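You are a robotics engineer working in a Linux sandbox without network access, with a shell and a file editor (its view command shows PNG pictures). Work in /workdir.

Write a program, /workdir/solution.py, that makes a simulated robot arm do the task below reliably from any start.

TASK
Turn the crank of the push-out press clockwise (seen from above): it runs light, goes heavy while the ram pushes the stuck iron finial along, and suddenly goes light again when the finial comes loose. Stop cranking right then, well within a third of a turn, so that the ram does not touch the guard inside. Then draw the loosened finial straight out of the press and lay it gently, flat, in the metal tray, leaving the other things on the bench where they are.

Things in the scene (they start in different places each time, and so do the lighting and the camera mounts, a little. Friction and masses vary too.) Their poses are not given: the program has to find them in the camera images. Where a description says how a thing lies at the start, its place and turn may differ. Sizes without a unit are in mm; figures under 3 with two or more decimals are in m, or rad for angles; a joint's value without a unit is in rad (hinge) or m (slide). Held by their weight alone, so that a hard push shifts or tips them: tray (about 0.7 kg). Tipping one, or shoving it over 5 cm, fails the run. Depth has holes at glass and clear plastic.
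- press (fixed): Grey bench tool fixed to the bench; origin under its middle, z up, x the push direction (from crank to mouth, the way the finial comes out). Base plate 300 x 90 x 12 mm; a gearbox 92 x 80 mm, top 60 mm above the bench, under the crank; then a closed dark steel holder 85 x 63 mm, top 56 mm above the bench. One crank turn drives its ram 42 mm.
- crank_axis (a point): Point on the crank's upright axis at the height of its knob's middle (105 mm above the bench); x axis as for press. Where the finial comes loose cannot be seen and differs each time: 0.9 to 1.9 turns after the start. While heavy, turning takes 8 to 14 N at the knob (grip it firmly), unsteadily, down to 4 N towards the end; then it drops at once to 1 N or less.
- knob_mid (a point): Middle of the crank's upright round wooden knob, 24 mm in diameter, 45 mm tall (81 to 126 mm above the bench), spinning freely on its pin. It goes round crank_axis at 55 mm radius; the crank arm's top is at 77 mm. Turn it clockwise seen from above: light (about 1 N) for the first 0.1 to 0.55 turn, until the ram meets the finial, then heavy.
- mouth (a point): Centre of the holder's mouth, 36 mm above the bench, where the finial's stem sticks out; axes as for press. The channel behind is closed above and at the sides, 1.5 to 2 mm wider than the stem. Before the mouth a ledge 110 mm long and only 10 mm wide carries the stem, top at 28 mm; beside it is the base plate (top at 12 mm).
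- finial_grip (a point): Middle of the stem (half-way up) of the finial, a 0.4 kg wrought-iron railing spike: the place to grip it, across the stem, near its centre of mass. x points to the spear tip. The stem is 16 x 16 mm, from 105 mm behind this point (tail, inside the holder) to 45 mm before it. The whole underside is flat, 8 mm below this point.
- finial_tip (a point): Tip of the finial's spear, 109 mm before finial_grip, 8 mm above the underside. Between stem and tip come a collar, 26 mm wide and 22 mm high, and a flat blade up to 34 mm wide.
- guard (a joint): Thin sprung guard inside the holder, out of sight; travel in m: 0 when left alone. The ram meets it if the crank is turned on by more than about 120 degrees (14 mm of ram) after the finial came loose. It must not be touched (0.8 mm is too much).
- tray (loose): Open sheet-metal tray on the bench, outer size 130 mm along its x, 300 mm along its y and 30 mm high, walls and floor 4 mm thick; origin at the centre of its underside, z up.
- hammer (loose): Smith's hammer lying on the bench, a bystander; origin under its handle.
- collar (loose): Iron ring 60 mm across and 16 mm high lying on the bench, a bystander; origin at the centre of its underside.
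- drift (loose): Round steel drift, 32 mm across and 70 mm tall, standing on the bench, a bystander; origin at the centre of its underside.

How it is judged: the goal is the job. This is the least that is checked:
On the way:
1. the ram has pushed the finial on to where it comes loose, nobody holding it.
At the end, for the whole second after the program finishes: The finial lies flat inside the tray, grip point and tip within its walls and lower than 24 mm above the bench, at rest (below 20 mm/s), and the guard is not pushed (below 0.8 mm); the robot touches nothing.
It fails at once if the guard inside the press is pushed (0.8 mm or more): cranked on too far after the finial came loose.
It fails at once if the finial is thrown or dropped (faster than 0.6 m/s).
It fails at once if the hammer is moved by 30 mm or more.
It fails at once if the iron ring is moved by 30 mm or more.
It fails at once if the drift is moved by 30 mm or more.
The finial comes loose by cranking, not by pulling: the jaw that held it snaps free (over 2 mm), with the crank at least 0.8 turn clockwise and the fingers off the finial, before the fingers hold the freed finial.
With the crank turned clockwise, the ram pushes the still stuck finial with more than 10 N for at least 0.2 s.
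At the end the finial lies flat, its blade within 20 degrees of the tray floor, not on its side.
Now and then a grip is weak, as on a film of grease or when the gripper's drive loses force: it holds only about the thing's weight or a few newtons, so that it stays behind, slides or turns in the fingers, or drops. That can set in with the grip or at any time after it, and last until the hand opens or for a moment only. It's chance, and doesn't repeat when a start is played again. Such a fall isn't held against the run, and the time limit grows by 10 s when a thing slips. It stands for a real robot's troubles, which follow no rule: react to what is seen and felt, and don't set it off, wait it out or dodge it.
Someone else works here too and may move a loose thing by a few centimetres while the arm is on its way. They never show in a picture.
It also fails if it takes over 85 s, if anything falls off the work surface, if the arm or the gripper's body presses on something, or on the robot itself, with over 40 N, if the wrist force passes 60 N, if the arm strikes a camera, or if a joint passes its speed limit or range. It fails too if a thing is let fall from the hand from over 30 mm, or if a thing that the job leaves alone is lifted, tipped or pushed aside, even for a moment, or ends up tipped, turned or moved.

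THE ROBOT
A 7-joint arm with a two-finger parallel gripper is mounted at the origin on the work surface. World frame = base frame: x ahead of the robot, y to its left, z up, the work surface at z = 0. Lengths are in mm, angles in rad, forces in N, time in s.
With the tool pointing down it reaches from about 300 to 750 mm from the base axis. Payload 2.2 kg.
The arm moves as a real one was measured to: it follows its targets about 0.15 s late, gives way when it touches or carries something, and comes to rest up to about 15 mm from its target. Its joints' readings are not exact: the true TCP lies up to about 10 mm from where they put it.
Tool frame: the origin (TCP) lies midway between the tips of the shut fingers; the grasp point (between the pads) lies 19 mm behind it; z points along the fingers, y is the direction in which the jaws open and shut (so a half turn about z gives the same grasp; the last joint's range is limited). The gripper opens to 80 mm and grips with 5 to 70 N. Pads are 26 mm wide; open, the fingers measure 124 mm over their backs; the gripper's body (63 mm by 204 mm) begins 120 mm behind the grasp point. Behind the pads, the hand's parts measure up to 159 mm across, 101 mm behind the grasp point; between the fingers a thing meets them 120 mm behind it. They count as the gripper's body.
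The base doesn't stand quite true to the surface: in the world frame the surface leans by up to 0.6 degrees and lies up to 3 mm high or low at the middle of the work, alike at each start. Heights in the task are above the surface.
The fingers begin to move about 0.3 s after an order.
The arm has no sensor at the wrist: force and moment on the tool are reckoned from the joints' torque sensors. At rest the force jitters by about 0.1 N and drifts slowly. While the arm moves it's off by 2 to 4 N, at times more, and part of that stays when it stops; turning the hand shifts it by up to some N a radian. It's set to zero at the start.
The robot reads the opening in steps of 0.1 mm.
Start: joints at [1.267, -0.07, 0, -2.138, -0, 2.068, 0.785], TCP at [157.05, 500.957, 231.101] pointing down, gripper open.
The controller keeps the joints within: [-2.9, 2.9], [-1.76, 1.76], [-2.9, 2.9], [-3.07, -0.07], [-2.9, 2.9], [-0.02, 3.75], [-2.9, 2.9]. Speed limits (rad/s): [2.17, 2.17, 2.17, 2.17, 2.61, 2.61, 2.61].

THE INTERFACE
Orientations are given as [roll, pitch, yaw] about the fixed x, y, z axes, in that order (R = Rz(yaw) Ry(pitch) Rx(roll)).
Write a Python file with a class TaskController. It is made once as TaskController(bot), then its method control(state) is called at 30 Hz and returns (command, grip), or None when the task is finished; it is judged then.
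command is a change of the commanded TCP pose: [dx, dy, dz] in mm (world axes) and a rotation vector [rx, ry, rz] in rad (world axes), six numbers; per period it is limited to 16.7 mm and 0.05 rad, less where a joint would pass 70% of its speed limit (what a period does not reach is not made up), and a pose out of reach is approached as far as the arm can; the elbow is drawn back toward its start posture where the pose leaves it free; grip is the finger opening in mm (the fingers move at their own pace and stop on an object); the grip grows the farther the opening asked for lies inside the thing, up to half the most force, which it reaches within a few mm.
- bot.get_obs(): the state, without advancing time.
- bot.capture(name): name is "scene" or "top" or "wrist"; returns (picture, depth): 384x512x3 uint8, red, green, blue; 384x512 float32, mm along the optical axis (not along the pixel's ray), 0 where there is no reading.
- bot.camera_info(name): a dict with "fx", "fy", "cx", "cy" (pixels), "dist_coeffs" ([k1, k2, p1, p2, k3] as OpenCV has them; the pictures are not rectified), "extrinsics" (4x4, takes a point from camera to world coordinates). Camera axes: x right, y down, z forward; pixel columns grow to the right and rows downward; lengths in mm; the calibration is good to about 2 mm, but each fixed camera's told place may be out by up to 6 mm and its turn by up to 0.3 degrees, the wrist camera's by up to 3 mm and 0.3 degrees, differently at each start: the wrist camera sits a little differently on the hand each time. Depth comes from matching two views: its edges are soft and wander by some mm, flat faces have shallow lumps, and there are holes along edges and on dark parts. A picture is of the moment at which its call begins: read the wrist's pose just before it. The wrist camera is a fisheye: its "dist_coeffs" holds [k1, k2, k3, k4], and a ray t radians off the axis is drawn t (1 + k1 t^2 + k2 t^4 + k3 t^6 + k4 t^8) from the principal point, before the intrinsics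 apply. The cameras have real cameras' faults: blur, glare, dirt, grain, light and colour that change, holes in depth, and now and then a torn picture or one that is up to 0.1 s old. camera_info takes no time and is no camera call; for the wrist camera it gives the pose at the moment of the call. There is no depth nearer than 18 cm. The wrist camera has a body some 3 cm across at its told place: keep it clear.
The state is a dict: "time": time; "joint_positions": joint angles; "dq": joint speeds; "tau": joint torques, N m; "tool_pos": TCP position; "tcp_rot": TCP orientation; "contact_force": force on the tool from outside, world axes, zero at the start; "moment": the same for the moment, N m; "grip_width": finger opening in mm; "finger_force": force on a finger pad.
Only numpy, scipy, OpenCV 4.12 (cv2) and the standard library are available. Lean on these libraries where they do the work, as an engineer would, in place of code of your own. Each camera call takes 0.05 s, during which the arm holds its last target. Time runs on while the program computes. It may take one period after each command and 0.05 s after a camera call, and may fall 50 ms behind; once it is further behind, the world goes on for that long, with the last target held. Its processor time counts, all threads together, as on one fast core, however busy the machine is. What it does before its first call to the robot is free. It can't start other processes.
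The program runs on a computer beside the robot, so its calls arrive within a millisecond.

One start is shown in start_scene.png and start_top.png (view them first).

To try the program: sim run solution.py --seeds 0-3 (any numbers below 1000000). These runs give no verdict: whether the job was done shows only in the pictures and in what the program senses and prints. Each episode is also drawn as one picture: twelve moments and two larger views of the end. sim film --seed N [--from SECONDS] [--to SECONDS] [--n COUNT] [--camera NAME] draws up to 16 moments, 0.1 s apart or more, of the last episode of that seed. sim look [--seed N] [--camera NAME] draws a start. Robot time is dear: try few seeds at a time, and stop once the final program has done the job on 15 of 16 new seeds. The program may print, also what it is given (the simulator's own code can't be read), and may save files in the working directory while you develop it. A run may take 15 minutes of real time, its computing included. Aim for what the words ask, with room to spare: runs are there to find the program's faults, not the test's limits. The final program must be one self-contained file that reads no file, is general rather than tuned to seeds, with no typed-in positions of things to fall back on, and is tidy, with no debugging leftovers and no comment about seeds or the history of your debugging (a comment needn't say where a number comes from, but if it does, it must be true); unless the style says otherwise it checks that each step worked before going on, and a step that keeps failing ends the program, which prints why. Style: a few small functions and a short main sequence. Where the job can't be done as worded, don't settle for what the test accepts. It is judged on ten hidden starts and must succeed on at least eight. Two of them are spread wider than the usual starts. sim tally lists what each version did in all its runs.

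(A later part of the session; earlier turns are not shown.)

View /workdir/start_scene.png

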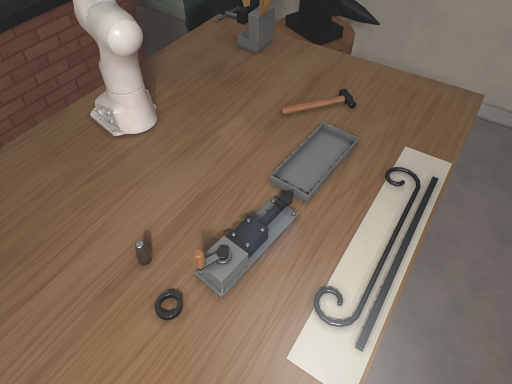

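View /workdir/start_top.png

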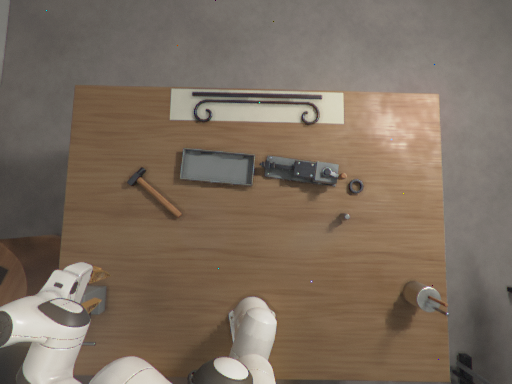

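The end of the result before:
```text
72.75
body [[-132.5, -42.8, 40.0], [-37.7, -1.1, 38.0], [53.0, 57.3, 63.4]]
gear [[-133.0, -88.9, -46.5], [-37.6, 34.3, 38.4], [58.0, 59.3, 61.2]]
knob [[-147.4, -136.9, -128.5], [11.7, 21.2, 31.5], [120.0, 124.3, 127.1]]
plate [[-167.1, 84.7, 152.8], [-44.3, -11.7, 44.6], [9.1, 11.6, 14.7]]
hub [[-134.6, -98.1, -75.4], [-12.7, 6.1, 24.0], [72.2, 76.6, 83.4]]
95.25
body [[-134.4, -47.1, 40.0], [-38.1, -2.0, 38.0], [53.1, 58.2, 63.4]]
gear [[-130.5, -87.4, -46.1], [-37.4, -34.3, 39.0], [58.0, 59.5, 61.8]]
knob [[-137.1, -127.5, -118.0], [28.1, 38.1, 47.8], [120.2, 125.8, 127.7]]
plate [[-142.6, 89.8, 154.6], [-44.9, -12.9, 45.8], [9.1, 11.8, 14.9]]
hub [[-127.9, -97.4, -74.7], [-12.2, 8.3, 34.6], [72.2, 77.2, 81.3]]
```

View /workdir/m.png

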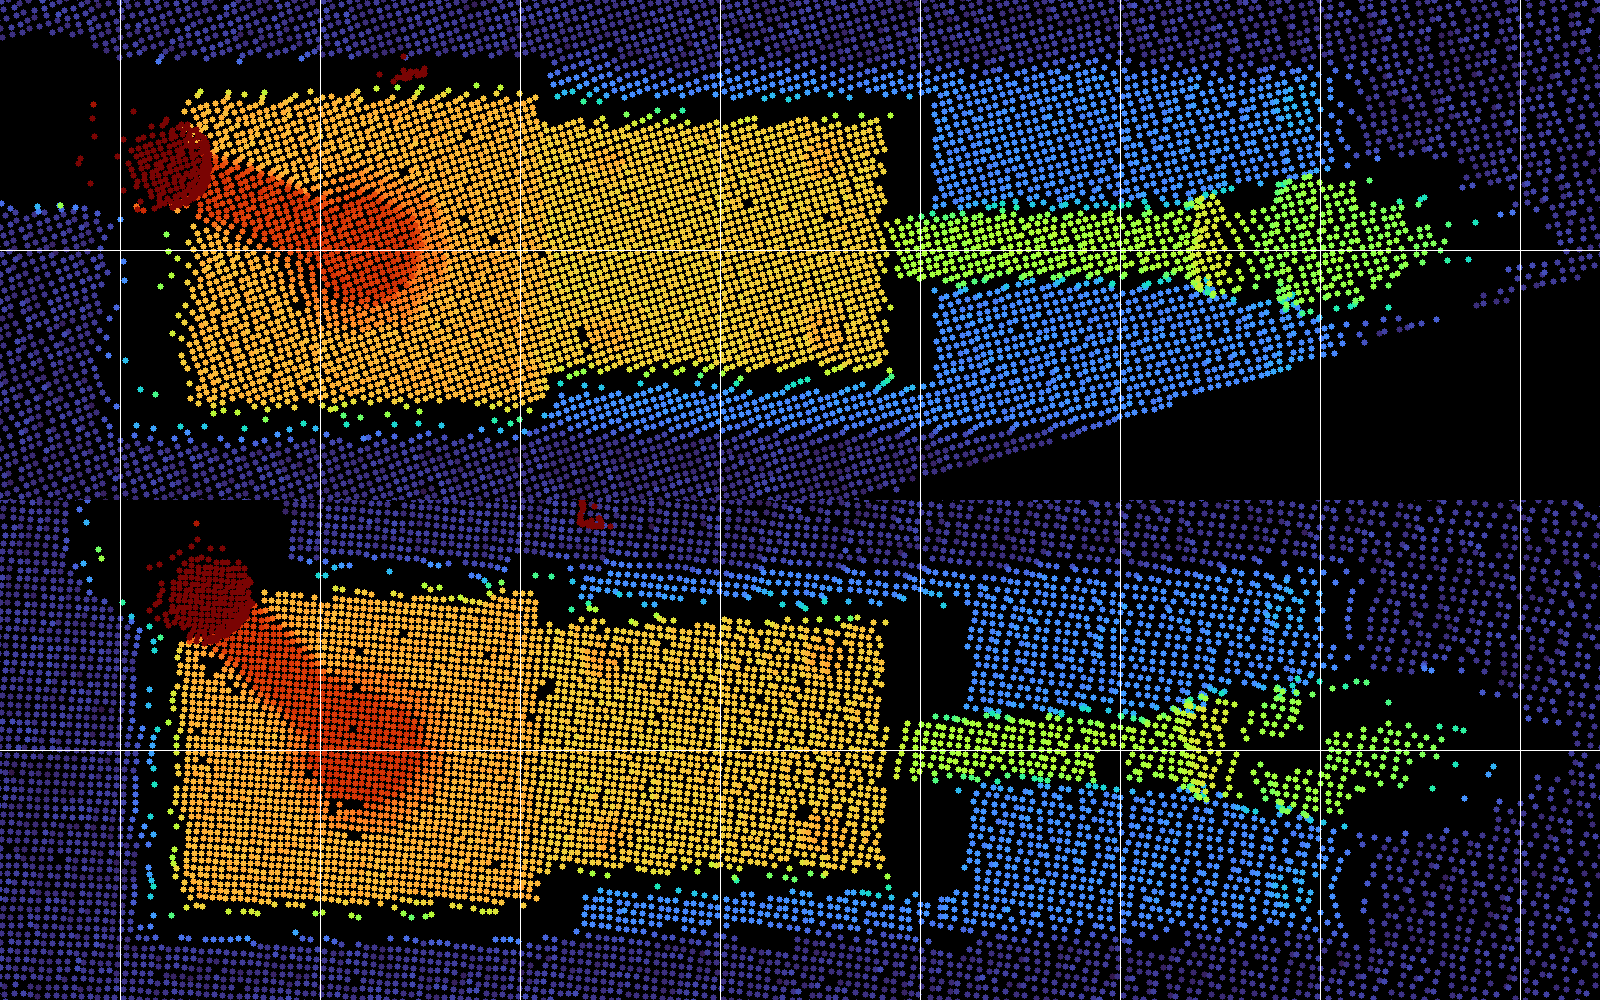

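```bash
cd /workdir; cat > base.py <<'E'
"""Crank the push-out press until the finial comes loose, then lay the finial in the tray."""
import cv2
import numpy as np
from scipy.optimize import least_squares
from scipy.spatial.transform import Rotation

DT = 1 / 30
UP = np.array([0.0, 0.0, 1.0])

# Shapes are sets of boxes (x from, x to, y from, y to, z from, z to) in the thing's own frame.
PRESS = np.array([(-150, 150, -45, 45, 0, 12), (-137, -45, -40, 40, 0, 60),
                  (-45, 40, -31.5, 31.5, 0, 56), (40, 150, -5, 5, 0, 28)], float)
TRAY = np.array([(-150, 150, -65, 65, 0, 4), (-150, 150, -65, -61, 0, 30), (-150, 150, 61, 65, 0, 30),
                 (-150, -146, -65, 65, 0, 30), (146, 150, -65, 65, 0, 30)], float)
FINIAL = np.array([(-105, 45, -8, 8, -8, 8), (45, 55, -13, 13, -8, 14), (55, 68, -10, 10, -8, 4),
                   (68, 85, -17, 17, -8, 4), (85, 97, -11, 11, -8, 4), (97, 109, -5, 5, -8, 4)], float)
AXIS_X, MOUTH_X, CRANK_RADIUS = -91.0, 40.0, 55.0
REACH_X, REACH_Y, CELL = (200, 860), (-520, 520), 4.0


class Failure(Exception):
    """A step that cannot be completed."""


def heading(angle):
    return np.array([np.cos(angle), np.sin(angle), 0.0])


def wrap(angle, period=2 * np.pi):
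    return (angle + period / 2) % period - period / 2


def to_local(points, pose):
    """World points in the frame pose = (x, y, yaw)."""
    return (points - [pose[0], pose[1], 0]) @ Rotation.from_euler("z", pose[2]).as_matrix()


def to_world(point, pose):
    return Rotation.from_euler("z", pose[2]).apply(point) + [pose[0], pose[1], 0]


def pointing_down(yaw):
    return Rotation.from_euler("xyz", [np.pi, 0, yaw])


# ---------------------------------------------------------------- seeing

class View:
    """Depth pictures of one camera as points (x, y, height above the bench)."""
    rays = {}

    def __init__(self, bot, camera, shots=1):
        points = np.vstack([self.shoot(bot, camera) for _ in range(shots)])
        x, y, z = points.T
        points = points[(x > REACH_X[0]) & (x < REACH_X[1]) & (y > REACH_Y[0]) & (y < REACH_Y[1]) & (z > -40)]
        rows = np.c_[points[:, :2], np.ones(len(points))]
        sample, heights = rows[::7], points[::7, 2]
        self.plane = np.array([0, 0, np.median(heights[heights < 40])])
        for band in (12, 6, 3, 2.5):
            flat = np.abs(sample @ self.plane - heights) < band
            self.plane = np.linalg.lstsq(sample[flat], heights[flat], rcond=None)[0]
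        points[:, 2] -= rows @ self.plane
        self.points = points[points[:, 2] < 135]

    def shoot(self, bot, camera):
        info = bot.camera_info(camera)
        _, depth = bot.capture(camera)
        if camera not in self.rays:
            pixels = np.mgrid[:depth.shape[0], :depth.shape[1]][::-1].reshape(2, -1).T[:, None].astype(float)
            matrix = np.array([[info["fx"], 0, info["cx"]], [0, info["fy"], info["cy"]], [0, 0, 1]])
            undistort = cv2.fisheye.undistortPoints if camera == "wrist" else cv2.undistortPoints
            flat = undistort(np.ascontiguousarray(pixels), matrix, np.array(info["dist_coeffs"], float))[:, 0]
            self.rays[camera] = np.c_[flat, np.ones(len(flat))]
        depth = depth.ravel()
        seen = depth > 0
        pose = np.array(info["extrinsics"])
        return (self.rays[camera][seen] * depth[seen, None]) @ pose[:3, :3].T + pose[:3, 3]

    def world(self, point):
        """The arm's coordinates of a point given as (x, y, height above the bench)."""
        return np.array([point[0], point[1], point[2] + self.plane @ [point[0], point[1], 1]])


def box_distance(points, boxes):
    """Signed distance from each point to the nearest of the boxes."""
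    centres, halves = (boxes[:, ::2] + boxes[:, 1::2]) / 2, (boxes[:, 1::2] - boxes[:, ::2]) / 2
    gap = np.abs(points[:, None] - centres) - halves
    return (np.linalg.norm(np.maximum(gap, 0), axis=2) + np.minimum(gap.max(axis=2), 0)).min(axis=1)


def search(points, boxes, cap, period=2 * np.pi):
    """Rough pose (x, y, yaw) at which the shape's heights, cut off at cap, match the points best."""
    cells = ((points[:, :2] - [REACH_X[0], REACH_Y[0]]) / CELL).astype(int)
    image = np.zeros((int(np.ptp(REACH_X) / CELL), int(np.ptp(REACH_Y) / CELL)), np.float32)
    np.maximum.at(image, tuple(cells.T), np.clip(points[:, 2], 0, cap).astype(np.float32))
    image = cv2.GaussianBlur(image, (0, 0), 1.0)
    half = int(np.abs(boxes[:, :4]).max() / CELL) + 6
    image = np.pad(image, half)
    x, y = np.mgrid[-half:half + 1, -half:half + 1] * CELL
    shape = np.zeros(x.shape, np.float32)
    for x0, x1, y0, y1, _, top in boxes:
        shape = np.maximum(shape, np.float32(min(top, cap)) * (
            (x > x0 - CELL / 2) & (x < x1 + CELL / 2) & (y > y0 - CELL / 2) & (y < y1 + CELL / 2)))
    shape = cv2.GaussianBlur(shape, (0, 0), 1.0)
    near = cv2.dilate((shape > 1).astype(np.uint8), np.ones((5, 5))) > 0
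    shape[near] -= shape[near].mean() / 2
    best = (-np.inf, None)
    for yaw in np.arange(0, period, np.radians(6)):
        turn = cv2.getRotationMatrix2D((half, half), np.degrees(yaw), 1)
        score = cv2.matchTemplate(image, cv2.warpAffine(shape, turn, shape.shape), cv2.TM_CCORR)
        _, peak, _, (col, row) = cv2.minMaxLoc(score)
        if peak > best[0]:
            best = (peak, np.array([REACH_X[0] + (row + 0.5) * CELL, REACH_Y[0] + (col + 0.5) * CELL, yaw]))
    return best[1]


def refine(points, boxes, pose, lowest, highest):
    """Fit the shape to the points between two heights. Returns the pose and the points that lie on it."""
    points = points[(points[:, 2] > lowest) & (points[:, 2] < highest)]
    for margin in (16, 6):
        local = to_local(points, pose)
        close = (np.abs(local[:, :2]) < np.abs(boxes[:, :4]).max() + margin).all(axis=1)
        chosen = points[close][box_distance(local[close], boxes) < margin]
        if len(chosen) < 30:
            return pose, chosen
        sample = chosen[::len(chosen) // 1200 + 1]
        pose = least_squares(lambda p: box_distance(to_local(sample, p), boxes), pose,
                             x_scale=[1, 1, 0.01], loss="soft_l1", max_nfev=15).x
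    return pose, chosen
E
cat > t1.py <<'E'
from base import *
import pickle,time
class Bot:
    def __init__(s,d,tag): s.d=d; s.tag=tag
    def camera_info(s,c): return s.d[s.tag+c][2]
    def capture(s,c): return s.d[s.tag+c][:2]
for f in ['r0','r1']:
    d=pickle.load(open(f'data/{f}.pkl','rb'))
    for tag,c in [('a','scene'),('b','scene'),('a','top'),('c','wrist')]:
        t=time.process_time(); v=View(Bot(d,tag),c); t1=time.process_time()
        p=search(v.points,PRESS,60); t2=time.process_time()
        p2,ch=refine(v.points,PRESS,p,46,66); t3=time.process_time()
        l=to_local(v.points,p2); rest=v.points[(abs(l[:,1])>50)|(abs(l[:,0]-40)>210)]
        tr=search(rest,TRAY,25,np.pi); tr2,c2=refine(rest,TRAY,tr,14,36)
        print(c,p.round(2),p2.round(3),len(ch),tr.round(2),tr2.round(3),len(c2),np.diff([t,t1,t2,t3]).round(2))
E
python3 t1.py
```

```text
scene [534.    22.     1.26] [529.476  28.122   1.309] 1142 [ 678.   -126.      1.57] [ 679.741 -126.263    1.621] 1053 [0.18 0.29 0.1 ]
scene [534.    22.     1.26] [531.374  28.104   1.289] 1145 [ 678.   -126.      1.57] [ 679.815 -126.45     1.619] 1057 [0.04 0.27 0.14]
top [538.    26.     1.26] [538.585  25.594   1.288] 595 [ 690.   -130.      1.68] [ 689.003 -129.404    1.626] 281 [0.07 0.27 0.11]
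wrist [538.    14.     1.26] [537.944  16.212   1.283] 3275 [ 686.   -138.      1.57] [ 688.223 -139.262    1.61 ] 1099 [0.05 0.2  0.1 ]
scene [522.    82.     1.68] [519.21   86.485   1.677] 991 [706.    -2.     1.68] [707.569  -3.492   1.666] 791 [0.05 0.26 0.12]
scene [522.    82.     1.68] [519.71   86.465   1.668] 989 [706.    -2.     1.68] [707.447  -2.709   1.665] 781 [0.04 0.27 0.12]
top [514.    94.     1.68] [516.139  96.577   1.669] 591 [706.     6.     1.68] [703.685   6.375   1.659] 287 [0.03 0.26 0.1 ]
wrist [526.    78.     1.68] [528.166  81.337   1.673] 3140 [718.   -10.     1.68] [716.838 -10.016   1.649] 1441 [0.02 0.2  0.1 ]
```

```bash
cd /workdir; cat > arm.py <<'E'


# ---------------------------------------------------------------- moving

class Arm:
    """Keeps track of the commanded pose. Its motions are generators of (command, grip)."""

    def __init__(self, bot):
        self.state = bot.get_obs()
        self.target, self.target_turn = self.position, self.turn
        self.goal, self.yaw = self.position, self.state["tcp_rot"][2]
        self.trim, self.trim_turn = np.zeros(3), np.zeros(3)
        self.grip = 80.0

    position = property(lambda self: np.array(self.state["tool_pos"], float))
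    turn = property(lambda self: Rotation.from_euler("xyz", self.state["tcp_rot"]))
    force = property(lambda self: np.array(self.state["contact_force"], float))
    width = property(lambda self: self.state["grip_width"])
    time = property(lambda self: self.state["time"])

    def step(self, goal=None, yaw=None):
        """One period's command toward the goal, trimmed by the learnt resting error."""
        self.goal = self.goal if goal is None else np.array(goal, float)
        self.yaw = self.yaw if yaw is None else yaw
        target = self.goal + self.trim
        turn = Rotation.from_rotvec(self.trim_turn) * pointing_down(self.yaw)
        command = np.r_[target - self.target, (turn * self.target_turn.inv()).as_rotvec()]
        self.target, self.target_turn = target, turn
        return command, self.grip

    def wait(self, seconds):
        for _ in range(round(seconds / DT)):
            yield self.step()

    def move(self, goal, yaw=None, speed=200):
        """Straight line with soft start and stop; speed is the mean in mm/s."""
        start, start_yaw = self.goal, self.yaw
        yaw = start_yaw if yaw is None else yaw
        count = int(max(np.linalg.norm(goal - start) / speed, abs(yaw - start_yaw) / 0.7, 0.4) / DT)
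        for share in (1 - np.cos(np.linspace(0, np.pi, count + 1)[1:])) / 2:
            yield self.step(start + share * (goal - start), start_yaw + share * (yaw - start_yaw))

    def settle(self, tolerance=1.0, seconds=1.5):
        """Trim the command until the arm rests at its goal."""
        yield from self.wait(0.25)
        for _ in range(round(seconds / DT)):
            miss = self.goal - self.position
            miss_turn = (pointing_down(self.yaw) * self.turn.inv()).as_rotvec()
            if np.linalg.norm(miss) < tolerance and np.linalg.norm(miss_turn) < 0.006 * tolerance:
                break
            self.trim = np.clip(self.trim + 0.12 * miss, -25, 25)
            self.trim_turn = np.clip(self.trim_turn + 0.12 * miss_turn, -0.06, 0.06)
            yield self.step()
        yield from self.wait(0.15)
E
cat > exp1.py <<'E'

import pickle,os
class TaskController:
    def __init__(s,bot):
        s.bot=bot; s.arm=Arm(bot); s.g=s.main(); s.tag='go'; s.a=0
        s.f=open(f'data/e{len(os.listdir("data"))}.pkl','wb'); print(s.f.name)
        cap=bot.capture
    def control(s,st):
        s.arm.state=st
        r=next(s.g,None)
        pickle.dump(dict(st,tag=s.tag,goal=s.arm.goal,target=s.arm.target,a=s.a),s.f); s.f.flush()
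        return r
    def snap(s,tag):
        i=s.bot.camera_info('wrist'); im,dp=s.bot.capture('wrist'); pickle.dump(dict(snap=tag,d=(im,dp,i,s.arm.state)),s.f)
    def main(s):
        arm=s.arm; bot=s.bot
        v=View(bot,'scene'); p,_=refine(v.points,PRESS,search(v.points,PRESS,60),46,66); print(p)
        yield from arm.move(to_world([-170,0,190],p),p[2],250); yield from arm.settle(2)
        print(arm.time,arm.trim,arm.trim_turn)
        s.snap('press')
        v=View(bot,'wrist',2); p,_=refine(v.points,PRESS,p,46,66); print(p,v.plane)
        ax=to_world([AXIS_X,0,0],p)
        K=v.points[(v.points[:,2]>118)&(np.linalg.norm((v.points-ax)[:,:2],axis=1)<75)]
        k=np.median(K,axis=0); print('knob',k,len(K),np.linalg.norm((k-ax)[:2]))
        yield from arm.move(v.world([k[0],k[1],150])-35*heading(p[2])); yield from arm.settle()
        s.snap('knob')
        v=View(bot,'wrist',2); p,_=refine(v.points,PRESS,p,46,66); print(p,v.plane)
        ax=to_world([AXIS_X,0,0],p)
        K=v.points[(v.points[:,2]>118)&(np.linalg.norm((v.points-k)[:,:2],axis=1)<22)]
        k=np.median(K,axis=0); print('knob',k,len(K),np.linalg.norm((k-ax)[:2]))
        a0=np.arctan2(*(k-ax)[1::-1]); c=v.world([k[0],k[1],89])-55*heading(a0); print('c',c)
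        arm.grip=50
        yield from arm.move(c+55*heading(a0)+55*UP)
        w=40/55
        s.tag='air'
        for i in range(int(2*np.pi*1.3/w/DT)):
            s.a=a0-w*DT*i; yield arm.step(c+55*heading(s.a)+55*UP)
        s.tag='go'
        yield from arm.move(c+55*heading(a0)+55*UP); yield from arm.settle()
        yield from arm.move(c+55*heading(a0),speed=80); yield from arm.settle()
        s.snap('open')
        s.tag='rest'; yield from arm.wait(.3)
        s.tag='close'; arm.grip=0; yield from arm.wait(1.3); print(arm.state)
        s.tag='crank'
        for i in range(int(2*np.pi*2.2/w/DT)):
            s.a=a0-w*DT*i; yield arm.step(c+55*heading(s.a))
E
cat base.py arm.py exp1.py > run1.py; sim run run1.py --seeds 1-2
```

```text
seed 1: ran (44.01 s, 0.21 s of it while the program computed)
  peaks (forces smoothed over 0.04 s; joint_speed as a share of its limit): {'wrist_N': 16.72, 'joint_speed': 0.4}
  printed:
    data/e2.pkl
    [519.20994975  86.48515716   1.6774563 ]
    3.6333 [2.57740604 0.61395636 1.15212536] [0.00873295 0.0011453  0.00939027]
    [524.78875894  75.51730374   1.67106317] [ 0.01748604 -0.01100512 -5.90205754]
    knob [501.06260313 -54.80519665 125.09909556] 456 51.580617106672825
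    [525.65534982  76.87700081   1.65024892] [ 0.0182194  -0.01029191 -5.64377878]
    knob [500.06586643 -53.9129244  125.29164223] 638 51.79573086296778
    c [534.90780285 -11.35661504  93.02198586]
    {'time': 23.7083, 'joint_positions': array([-0.08461788,  0.05809825, -0.02237089, -2.37513391,  0.00498523,
            2.43977229, -1.00281121]), 'dq': array([-1.68099022e-03,  1.85159788e-04,  1.48029551e-03,  5.57894839e-04,
           -1.19941079e-04, -6.17660021e-04,  5.87002049e-05]), 'tau': array([ -2.50296428, -30.84080013,  -0.83393861,  19.00608721,
             1.00995624,   3.05508554,  -0.55118651]), 'tool_pos': array([500.39718147, -53.36121351,  94.01904232]), 'tcp_rot': array([ 3.13477428e+00, -4.87877489e-04,  1.67706958e+00]), 'contact_force': array([1.57547713, 2.60280036, 0.28309273]), 'moment': array([ 0.07208053, -0.26040885, -0.04940591]), 'finger_force': 35.000023046450224, 'grip_width': 20.412}
seed 2: ran (44.12 s, 0.12 s of it while the program computed)
  peaks (forces smoothed over 0.04 s; joint_speed as a share of its limit): {'wrist_N': 18.96, 'joint_speed': 0.33}; upsets: ['tray was moved 19 mm at 11.8 s']
  printed:
    data/e3.pkl
    [529.47635855  28.12201174   1.30923564]
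    3.9333 [ 8.13922845 -1.1104199  -0.82187757] [ 0.00366662 -0.01170389  0.01201612]
    [539.66314586  13.26722196   1.28437385] [ 0.0177266  -0.0111157  -4.93883861]
    knob [ 480.32271399 -113.02795641  124.64501283] 463 51.49979623631413
    [536.521805    14.26040896   1.31253572] [ 0.01733381 -0.01083137 -4.70491606]
    knob [ 479.230711   -112.60279573  124.73178675] 627 51.68298430624851
    c [515.46579022 -71.22624399  93.82162194]
    {'time': 23.8167, 'joint_positions': array([-0.20885544,  0.03879776, -0.02196744, -2.40533267, -0.00478137,
            2.44692505, -0.74865088]), 'dq': array([-0.00038585,  0.00042532,  0.00061855, -0.00058479, -0.00038228,
           -0.00028408,  0.00027015]), 'tau': array([ -0.80337688, -30.43769273,   0.8129122 ,  20.45722901,
             1.20690825,   2.81735482,  -0.18300746]), 'tool_pos': array([ 480.16183616, -113.69579393,   92.17695013]), 'tcp_rot': array([3.13865367, 0.00381647, 1.30650919]), 'contact_force': array([-0.49323553, -0.39115589, -1.78087128]), 'moment': array([-0.12392238, -0.07122994, -0.02444931]), 'finger_force': 35.00000396265136, 'grip_width': 20.412}
seed 1 drawn, picture: /workdir/pics/film_4_1.png
seed 2 drawn, picture: /workdir/pics/film_4_2.png
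2 run
```

```bash
cd /workdir; cat > pl.py <<'E'
import pickle,numpy as np,cv2
def load(f):
    L=[];S={}
    with open(f,'rb') as h:
        while 1:
            try: o=pickle.load(h)
            except Exception: break
            if 'snap' in o: S[o['snap']+('' if o['snap'] not in S else str(len(S)))]=o['d']
            else: L.append(o)
    return L,S
def A(L,k): return np.array([l[k] for l in L])
CO=[(0,0,220),(0,150,0),(220,0,0),(0,0,0),(200,0,200),(0,160,200),(128,128,128)]
def plot(series,lo,hi,title='',W=1800,H=280,step=2):
    im=np.full((H,W,3),255,np.uint8)
    x0=min(s[0].min() for s in series); x1=max(s[0].max() for s in series)
    Y=lambda y:(H-(np.asarray(y)-lo)/(hi-lo)*H); X=lambda x:(np.asarray(x)-x0)/(x1-x0)*(W-40)+35
    for y in np.arange(np.ceil(lo/step)*step,hi,step):
        cv2.line(im,(0,int(Y(y))),(W,int(Y(y))),(150,)*3 if y==0 else (225,)*3); cv2.putText(im,'%g'%y,(0,int(Y(y))),0,.4,(0,0,0))
    st=10**np.floor(np.log10((x1-x0)/3))
    for x in np.arange(np.ceil(x0/st)*st,x1,st):
        cv2.line(im,(int(X(x)),0),(int(X(x)),H),(225,)*3); cv2.putText(im,'%g'%x,(int(X(x)),H-3),0,.4,(0,0,0))
    for (x,y),c in zip(series,CO): cv2.polylines(im,[np.c_[X(x),Y(y)].astype(np.int32)],False,c,1,cv2.LINE_AA)
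    cv2.putText(im,title,(50,15),0,.5,(0,0,0)); im[-1]=0
    return im
E
cat > a1.py <<'E'
from pl import *
ims=[]
for f in ['e2','e3']:
    L,S=load(f'data/{f}.pkl'); a0=[l['a'] for l in L if l['tag']=='air'][0]
    st=[];sr=[];se=[]
    for tag in ['crank','air']:
        l=[x for x in L if x['tag']==tag]; P=A(l,'tool_pos');G=A(l,'goal');F=A(l,'contact_force');a=A(l,'a')
        c=G[0]-55*np.array([np.cos(a[0]),np.sin(a[0]),0]); th=np.unwrap(np.arctan2(*(P-c).T[1::-1])); th+=np.round((a[0]-th[0])/2/np.pi)*2*np.pi
        er=np.c_[np.cos(th),np.sin(th)]; et=np.c_[-np.sin(th),np.cos(th)]
        x=np.degrees(a0-th)
        st.append((x,(F[:,:2]*et).sum(1))); sr.append((x,(F[:,:2]*er).sum(1)));  se+=[(x,(th-a)*55),(x,np.linalg.norm((P-c)[:,:2],axis=1)-55)]
        if tag=='crank': z=(x,F[:,2]); w=(x,A(l,'grip_width')-20); dz=(x,P[:,2]-G[:,2])
    ims+=[plot(st,-4,18,'tangential crank/air'),plot(sr+[z],-14,14,'radial crank/air, fz',H=200),plot(se+[w,dz],-6,26,'lag, radius (crank), (air), width, dz',H=220)]
cv2.imwrite('m.png',np.vstack(ims))
E
python3 a1.py
```

View /workdir/m.png

View /workdir/pics/film_4_1.png

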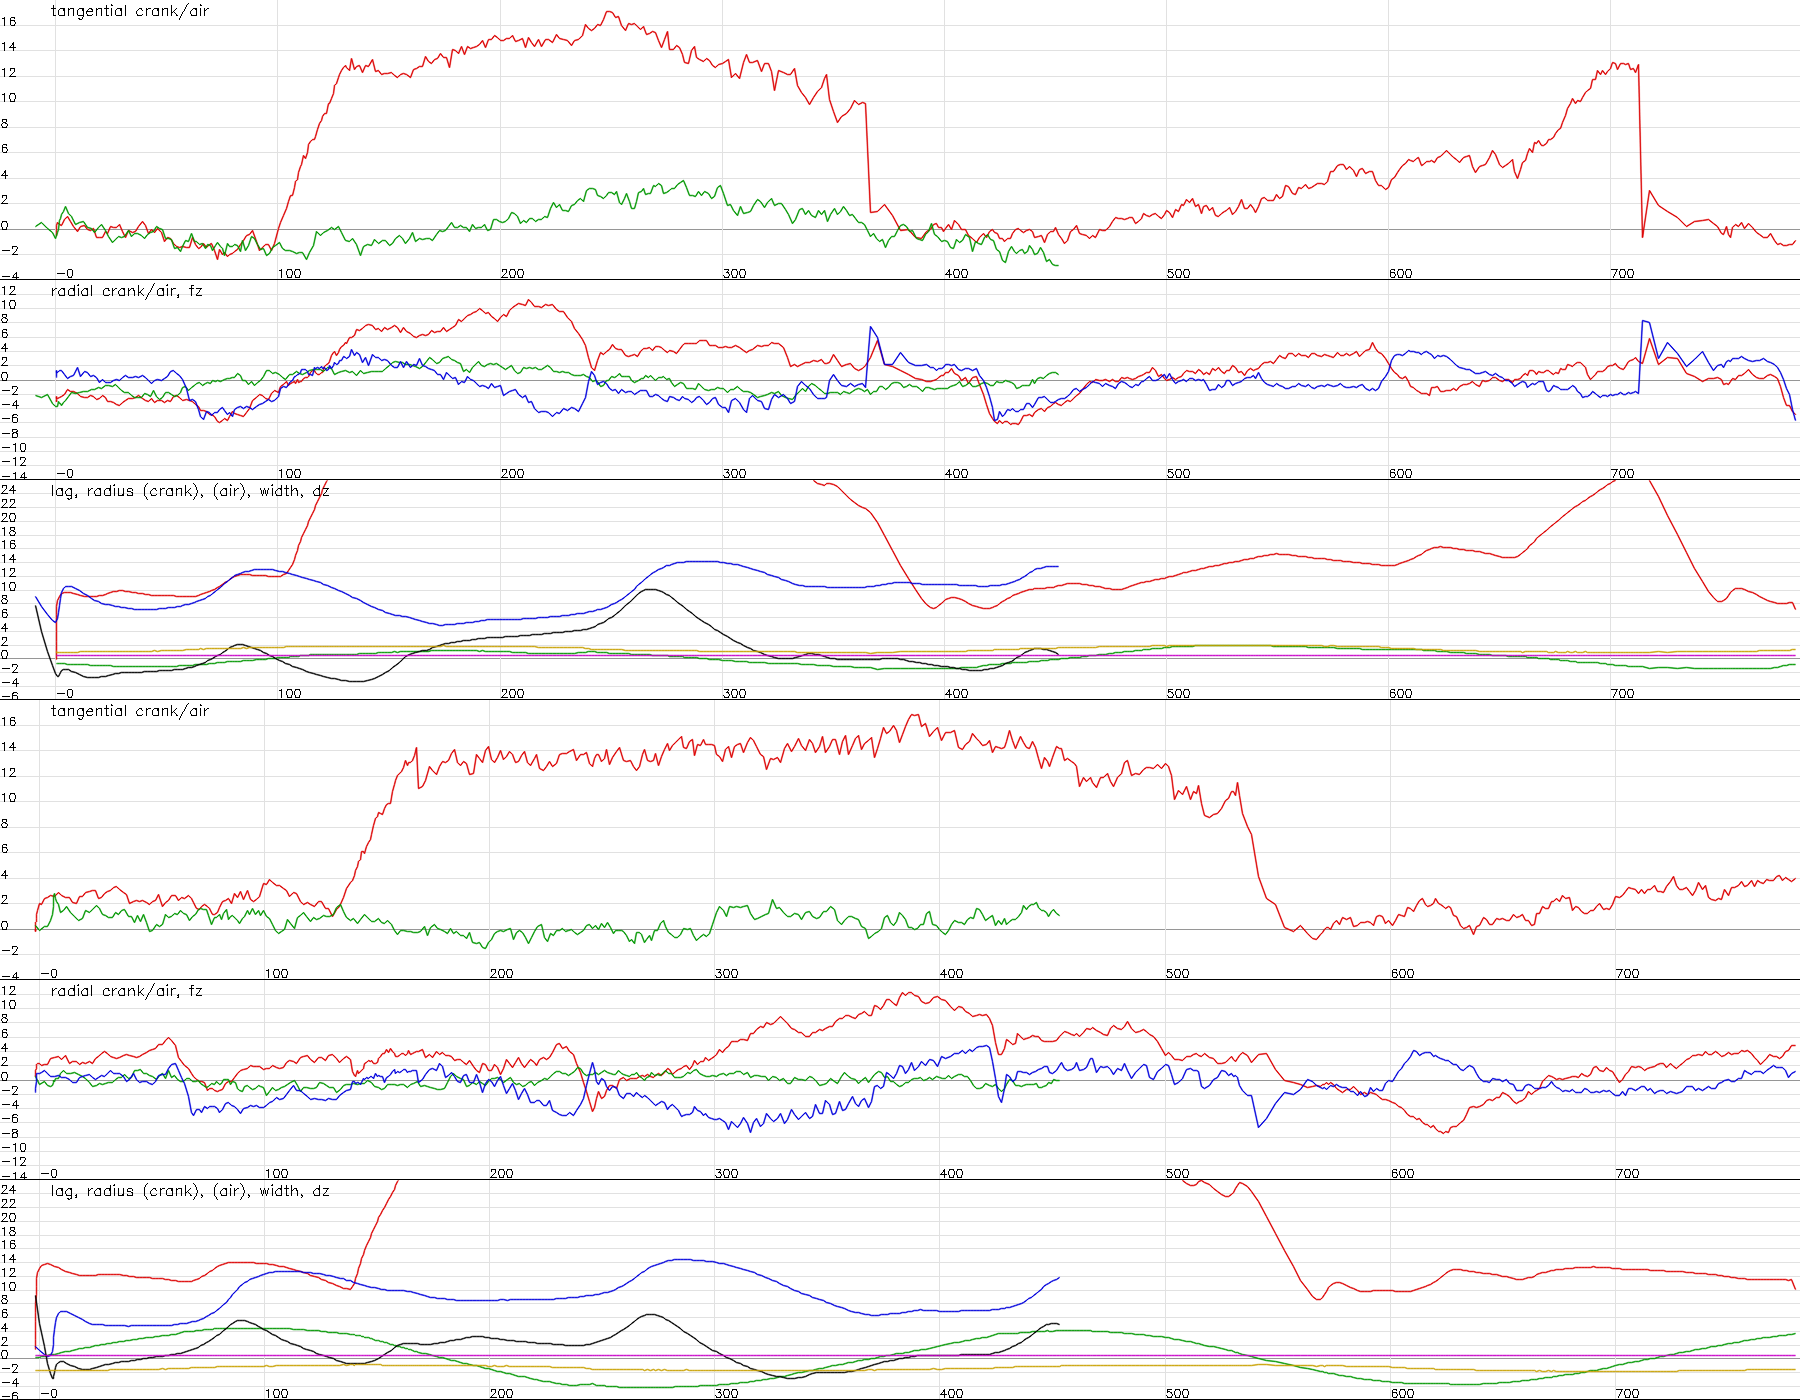

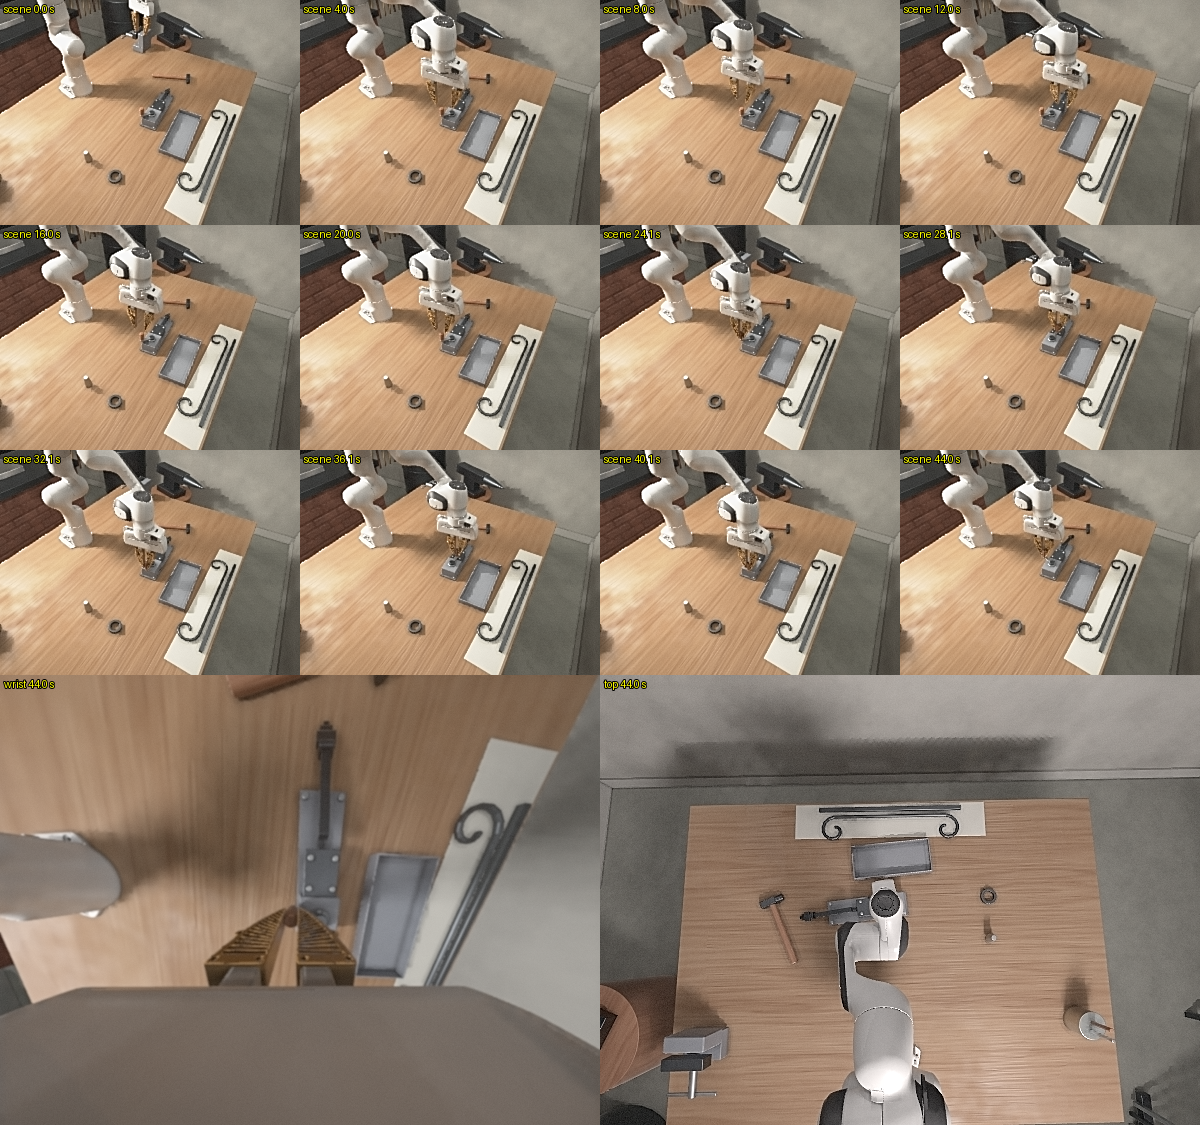

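```bash
cd /workdir; cat > a2.py <<'E'
from pl import *
from base import *
class Bot:
    def __init__(s,d): s.d=d
    def camera_info(s,c): return s.d[2]
    def capture(s,c): return s.d[:2]
ims=[];pics=[]
for f,p in [('e2',[525,76,1.67]),('e3',[539,13,1.28])]:
    L,S=load(f'data/{f}.pkl')
    l=[x for x in L if x['tag']=='crank']; P=A(l,'tool_pos')
    r=least_squares(lambda c:np.linalg.norm(P[:,:2]-c[:2],axis=1)-c[2],[*P[:,:2].mean(0),55]).x; print('circle',r)
    for k in ['press','knob']:
        v=View(Bot(S[k]),'wrist')
        for lo,hi in [(46,66),(8,66)]:
            q,ch=refine(v.points,PRESS,np.array(p),lo,hi); print(k,q.round(3),len(ch),'circle local',to_local(np.r_[r[:2],0],q).round(1))
        Lc=to_local(v.points,q); hub=Lc[(abs(Lc[:,2]-79)<4)&(np.hypot(Lc[:,0]+90,Lc[:,1])<22)]; print(' hub',np.percentile(hub,[2,50,98],axis=0).round(1).T[:2].tolist())
        K=Lc[(Lc[:,2]>118)&(np.hypot(Lc[:,0]+90,Lc[:,1])<75)]; print(' knob',np.percentile(K,[2,50,98],axis=0).round(1).T.tolist(),'tcp',to_local(P[0],q).round(1))
        st=Lc[(Lc[:,2]>38)&(Lc[:,2]<55)&(Lc[:,0]>50)&(Lc[:,0]<190)&(abs(Lc[:,1])<25)]; print(' stem',np.polyfit(st[:,0]-100,st[:,1],1))
    for k in ['press','knob','open']: pics.append(np.vstack([S[k][0][...,::-1],cv2.applyColorMap(np.clip(S[k][1]/1.6,0,255).astype(np.uint8),cv2.COLORMAP_TURBO)]))
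    l=[x for x in L if x['tag']!='crank']; t=A(l,'time'); F=A(l,'contact_force'); E=A(l,'tool_pos')-A(l,'goal')
    ims+=[plot([(t,F[:,i]) for i in range(3)],-5,5,'F',H=200,step=1),plot([(t,E[:,i]) for i in range(3)]+[(t,A(l,'grip_width')/5)],-12,18,'err',H=200)]
cv2.imwrite('m.png',np.vstack(ims)); cv2.imwrite('m2.png',np.hstack(pics[:3]+pics[5:]))
E
python3 a2.py
```

View /workdir/m.png

View /workdir/m2.png

```text
circle [536.06795043 -10.57254227  55.24150469]
press [525.898  75.2     1.681] 3927 circle local [-86.4  -0.7   0. ]
press [527.462  77.732   1.662] 5497 circle local [-88.7  -0.5   0. ]
 hub [[-106.6, -93.1, -79.6], [-11.9, 2.8, 15.1]]
 knob [[-139.1, -129.6, -120.7], [28.3, 38.4, 49.2], [119.4, 125.2, 126.8]] tcp [-128.1   39.    94. ]
 stem [0.01074244 1.20442102]
knob [524.168  76.386   1.672] 4729 circle local [-87.7  -3.    0. ]
knob [526.344  78.579   1.672] 6292 circle local [-89.7  -0.7   0. ]
 hub [[-106.8, -93.7, -80.1], [-12.0, 2.6, 16.6]]
 knob [[-139.8, -129.2, -119.8], [30.5, 40.2, 49.2], [119.1, 125.3, 127.1]] tcp [-128.6   39.1   94. ]
 stem [5.63475293e-05 5.95231685e-01]
circle [512.44273661 -68.3338817   55.17104695]
press [539.444  13.703   1.27 ] 3982 circle local [-86.4   1.5   0. ]
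press [541.811  13.441   1.284] 5557 circle local [-86.7   5.1   0. ]
 hub [[-108.6, -92.0, -78.7], [-9.2, 3.9, 14.2]]
 knob [[-148.2, -138.8, -129.1], [13.8, 22.8, 33.0], [120.3, 124.7, 126.6]] tcp [-139.4   23.2   92.2]
 stem [-0.00380538  0.47185441]
knob [539.132  14.508   1.3  ] 4797 circle local [-87.    3.5   0. ]
knob [540.563  14.746   1.296] 6324 circle local [-87.6   4.5   0. ]
 hub [[-108.2, -91.9, -78.4], [-9.3, 4.2, 14.6]]
 knob [[-149.2, -139.0, -130.6], [14.2, 24.8, 33.6], [119.9, 124.8, 126.3]] tcp [-140.    23.3   92.2]
 stem [-0.0085418 -1.2288246]
```

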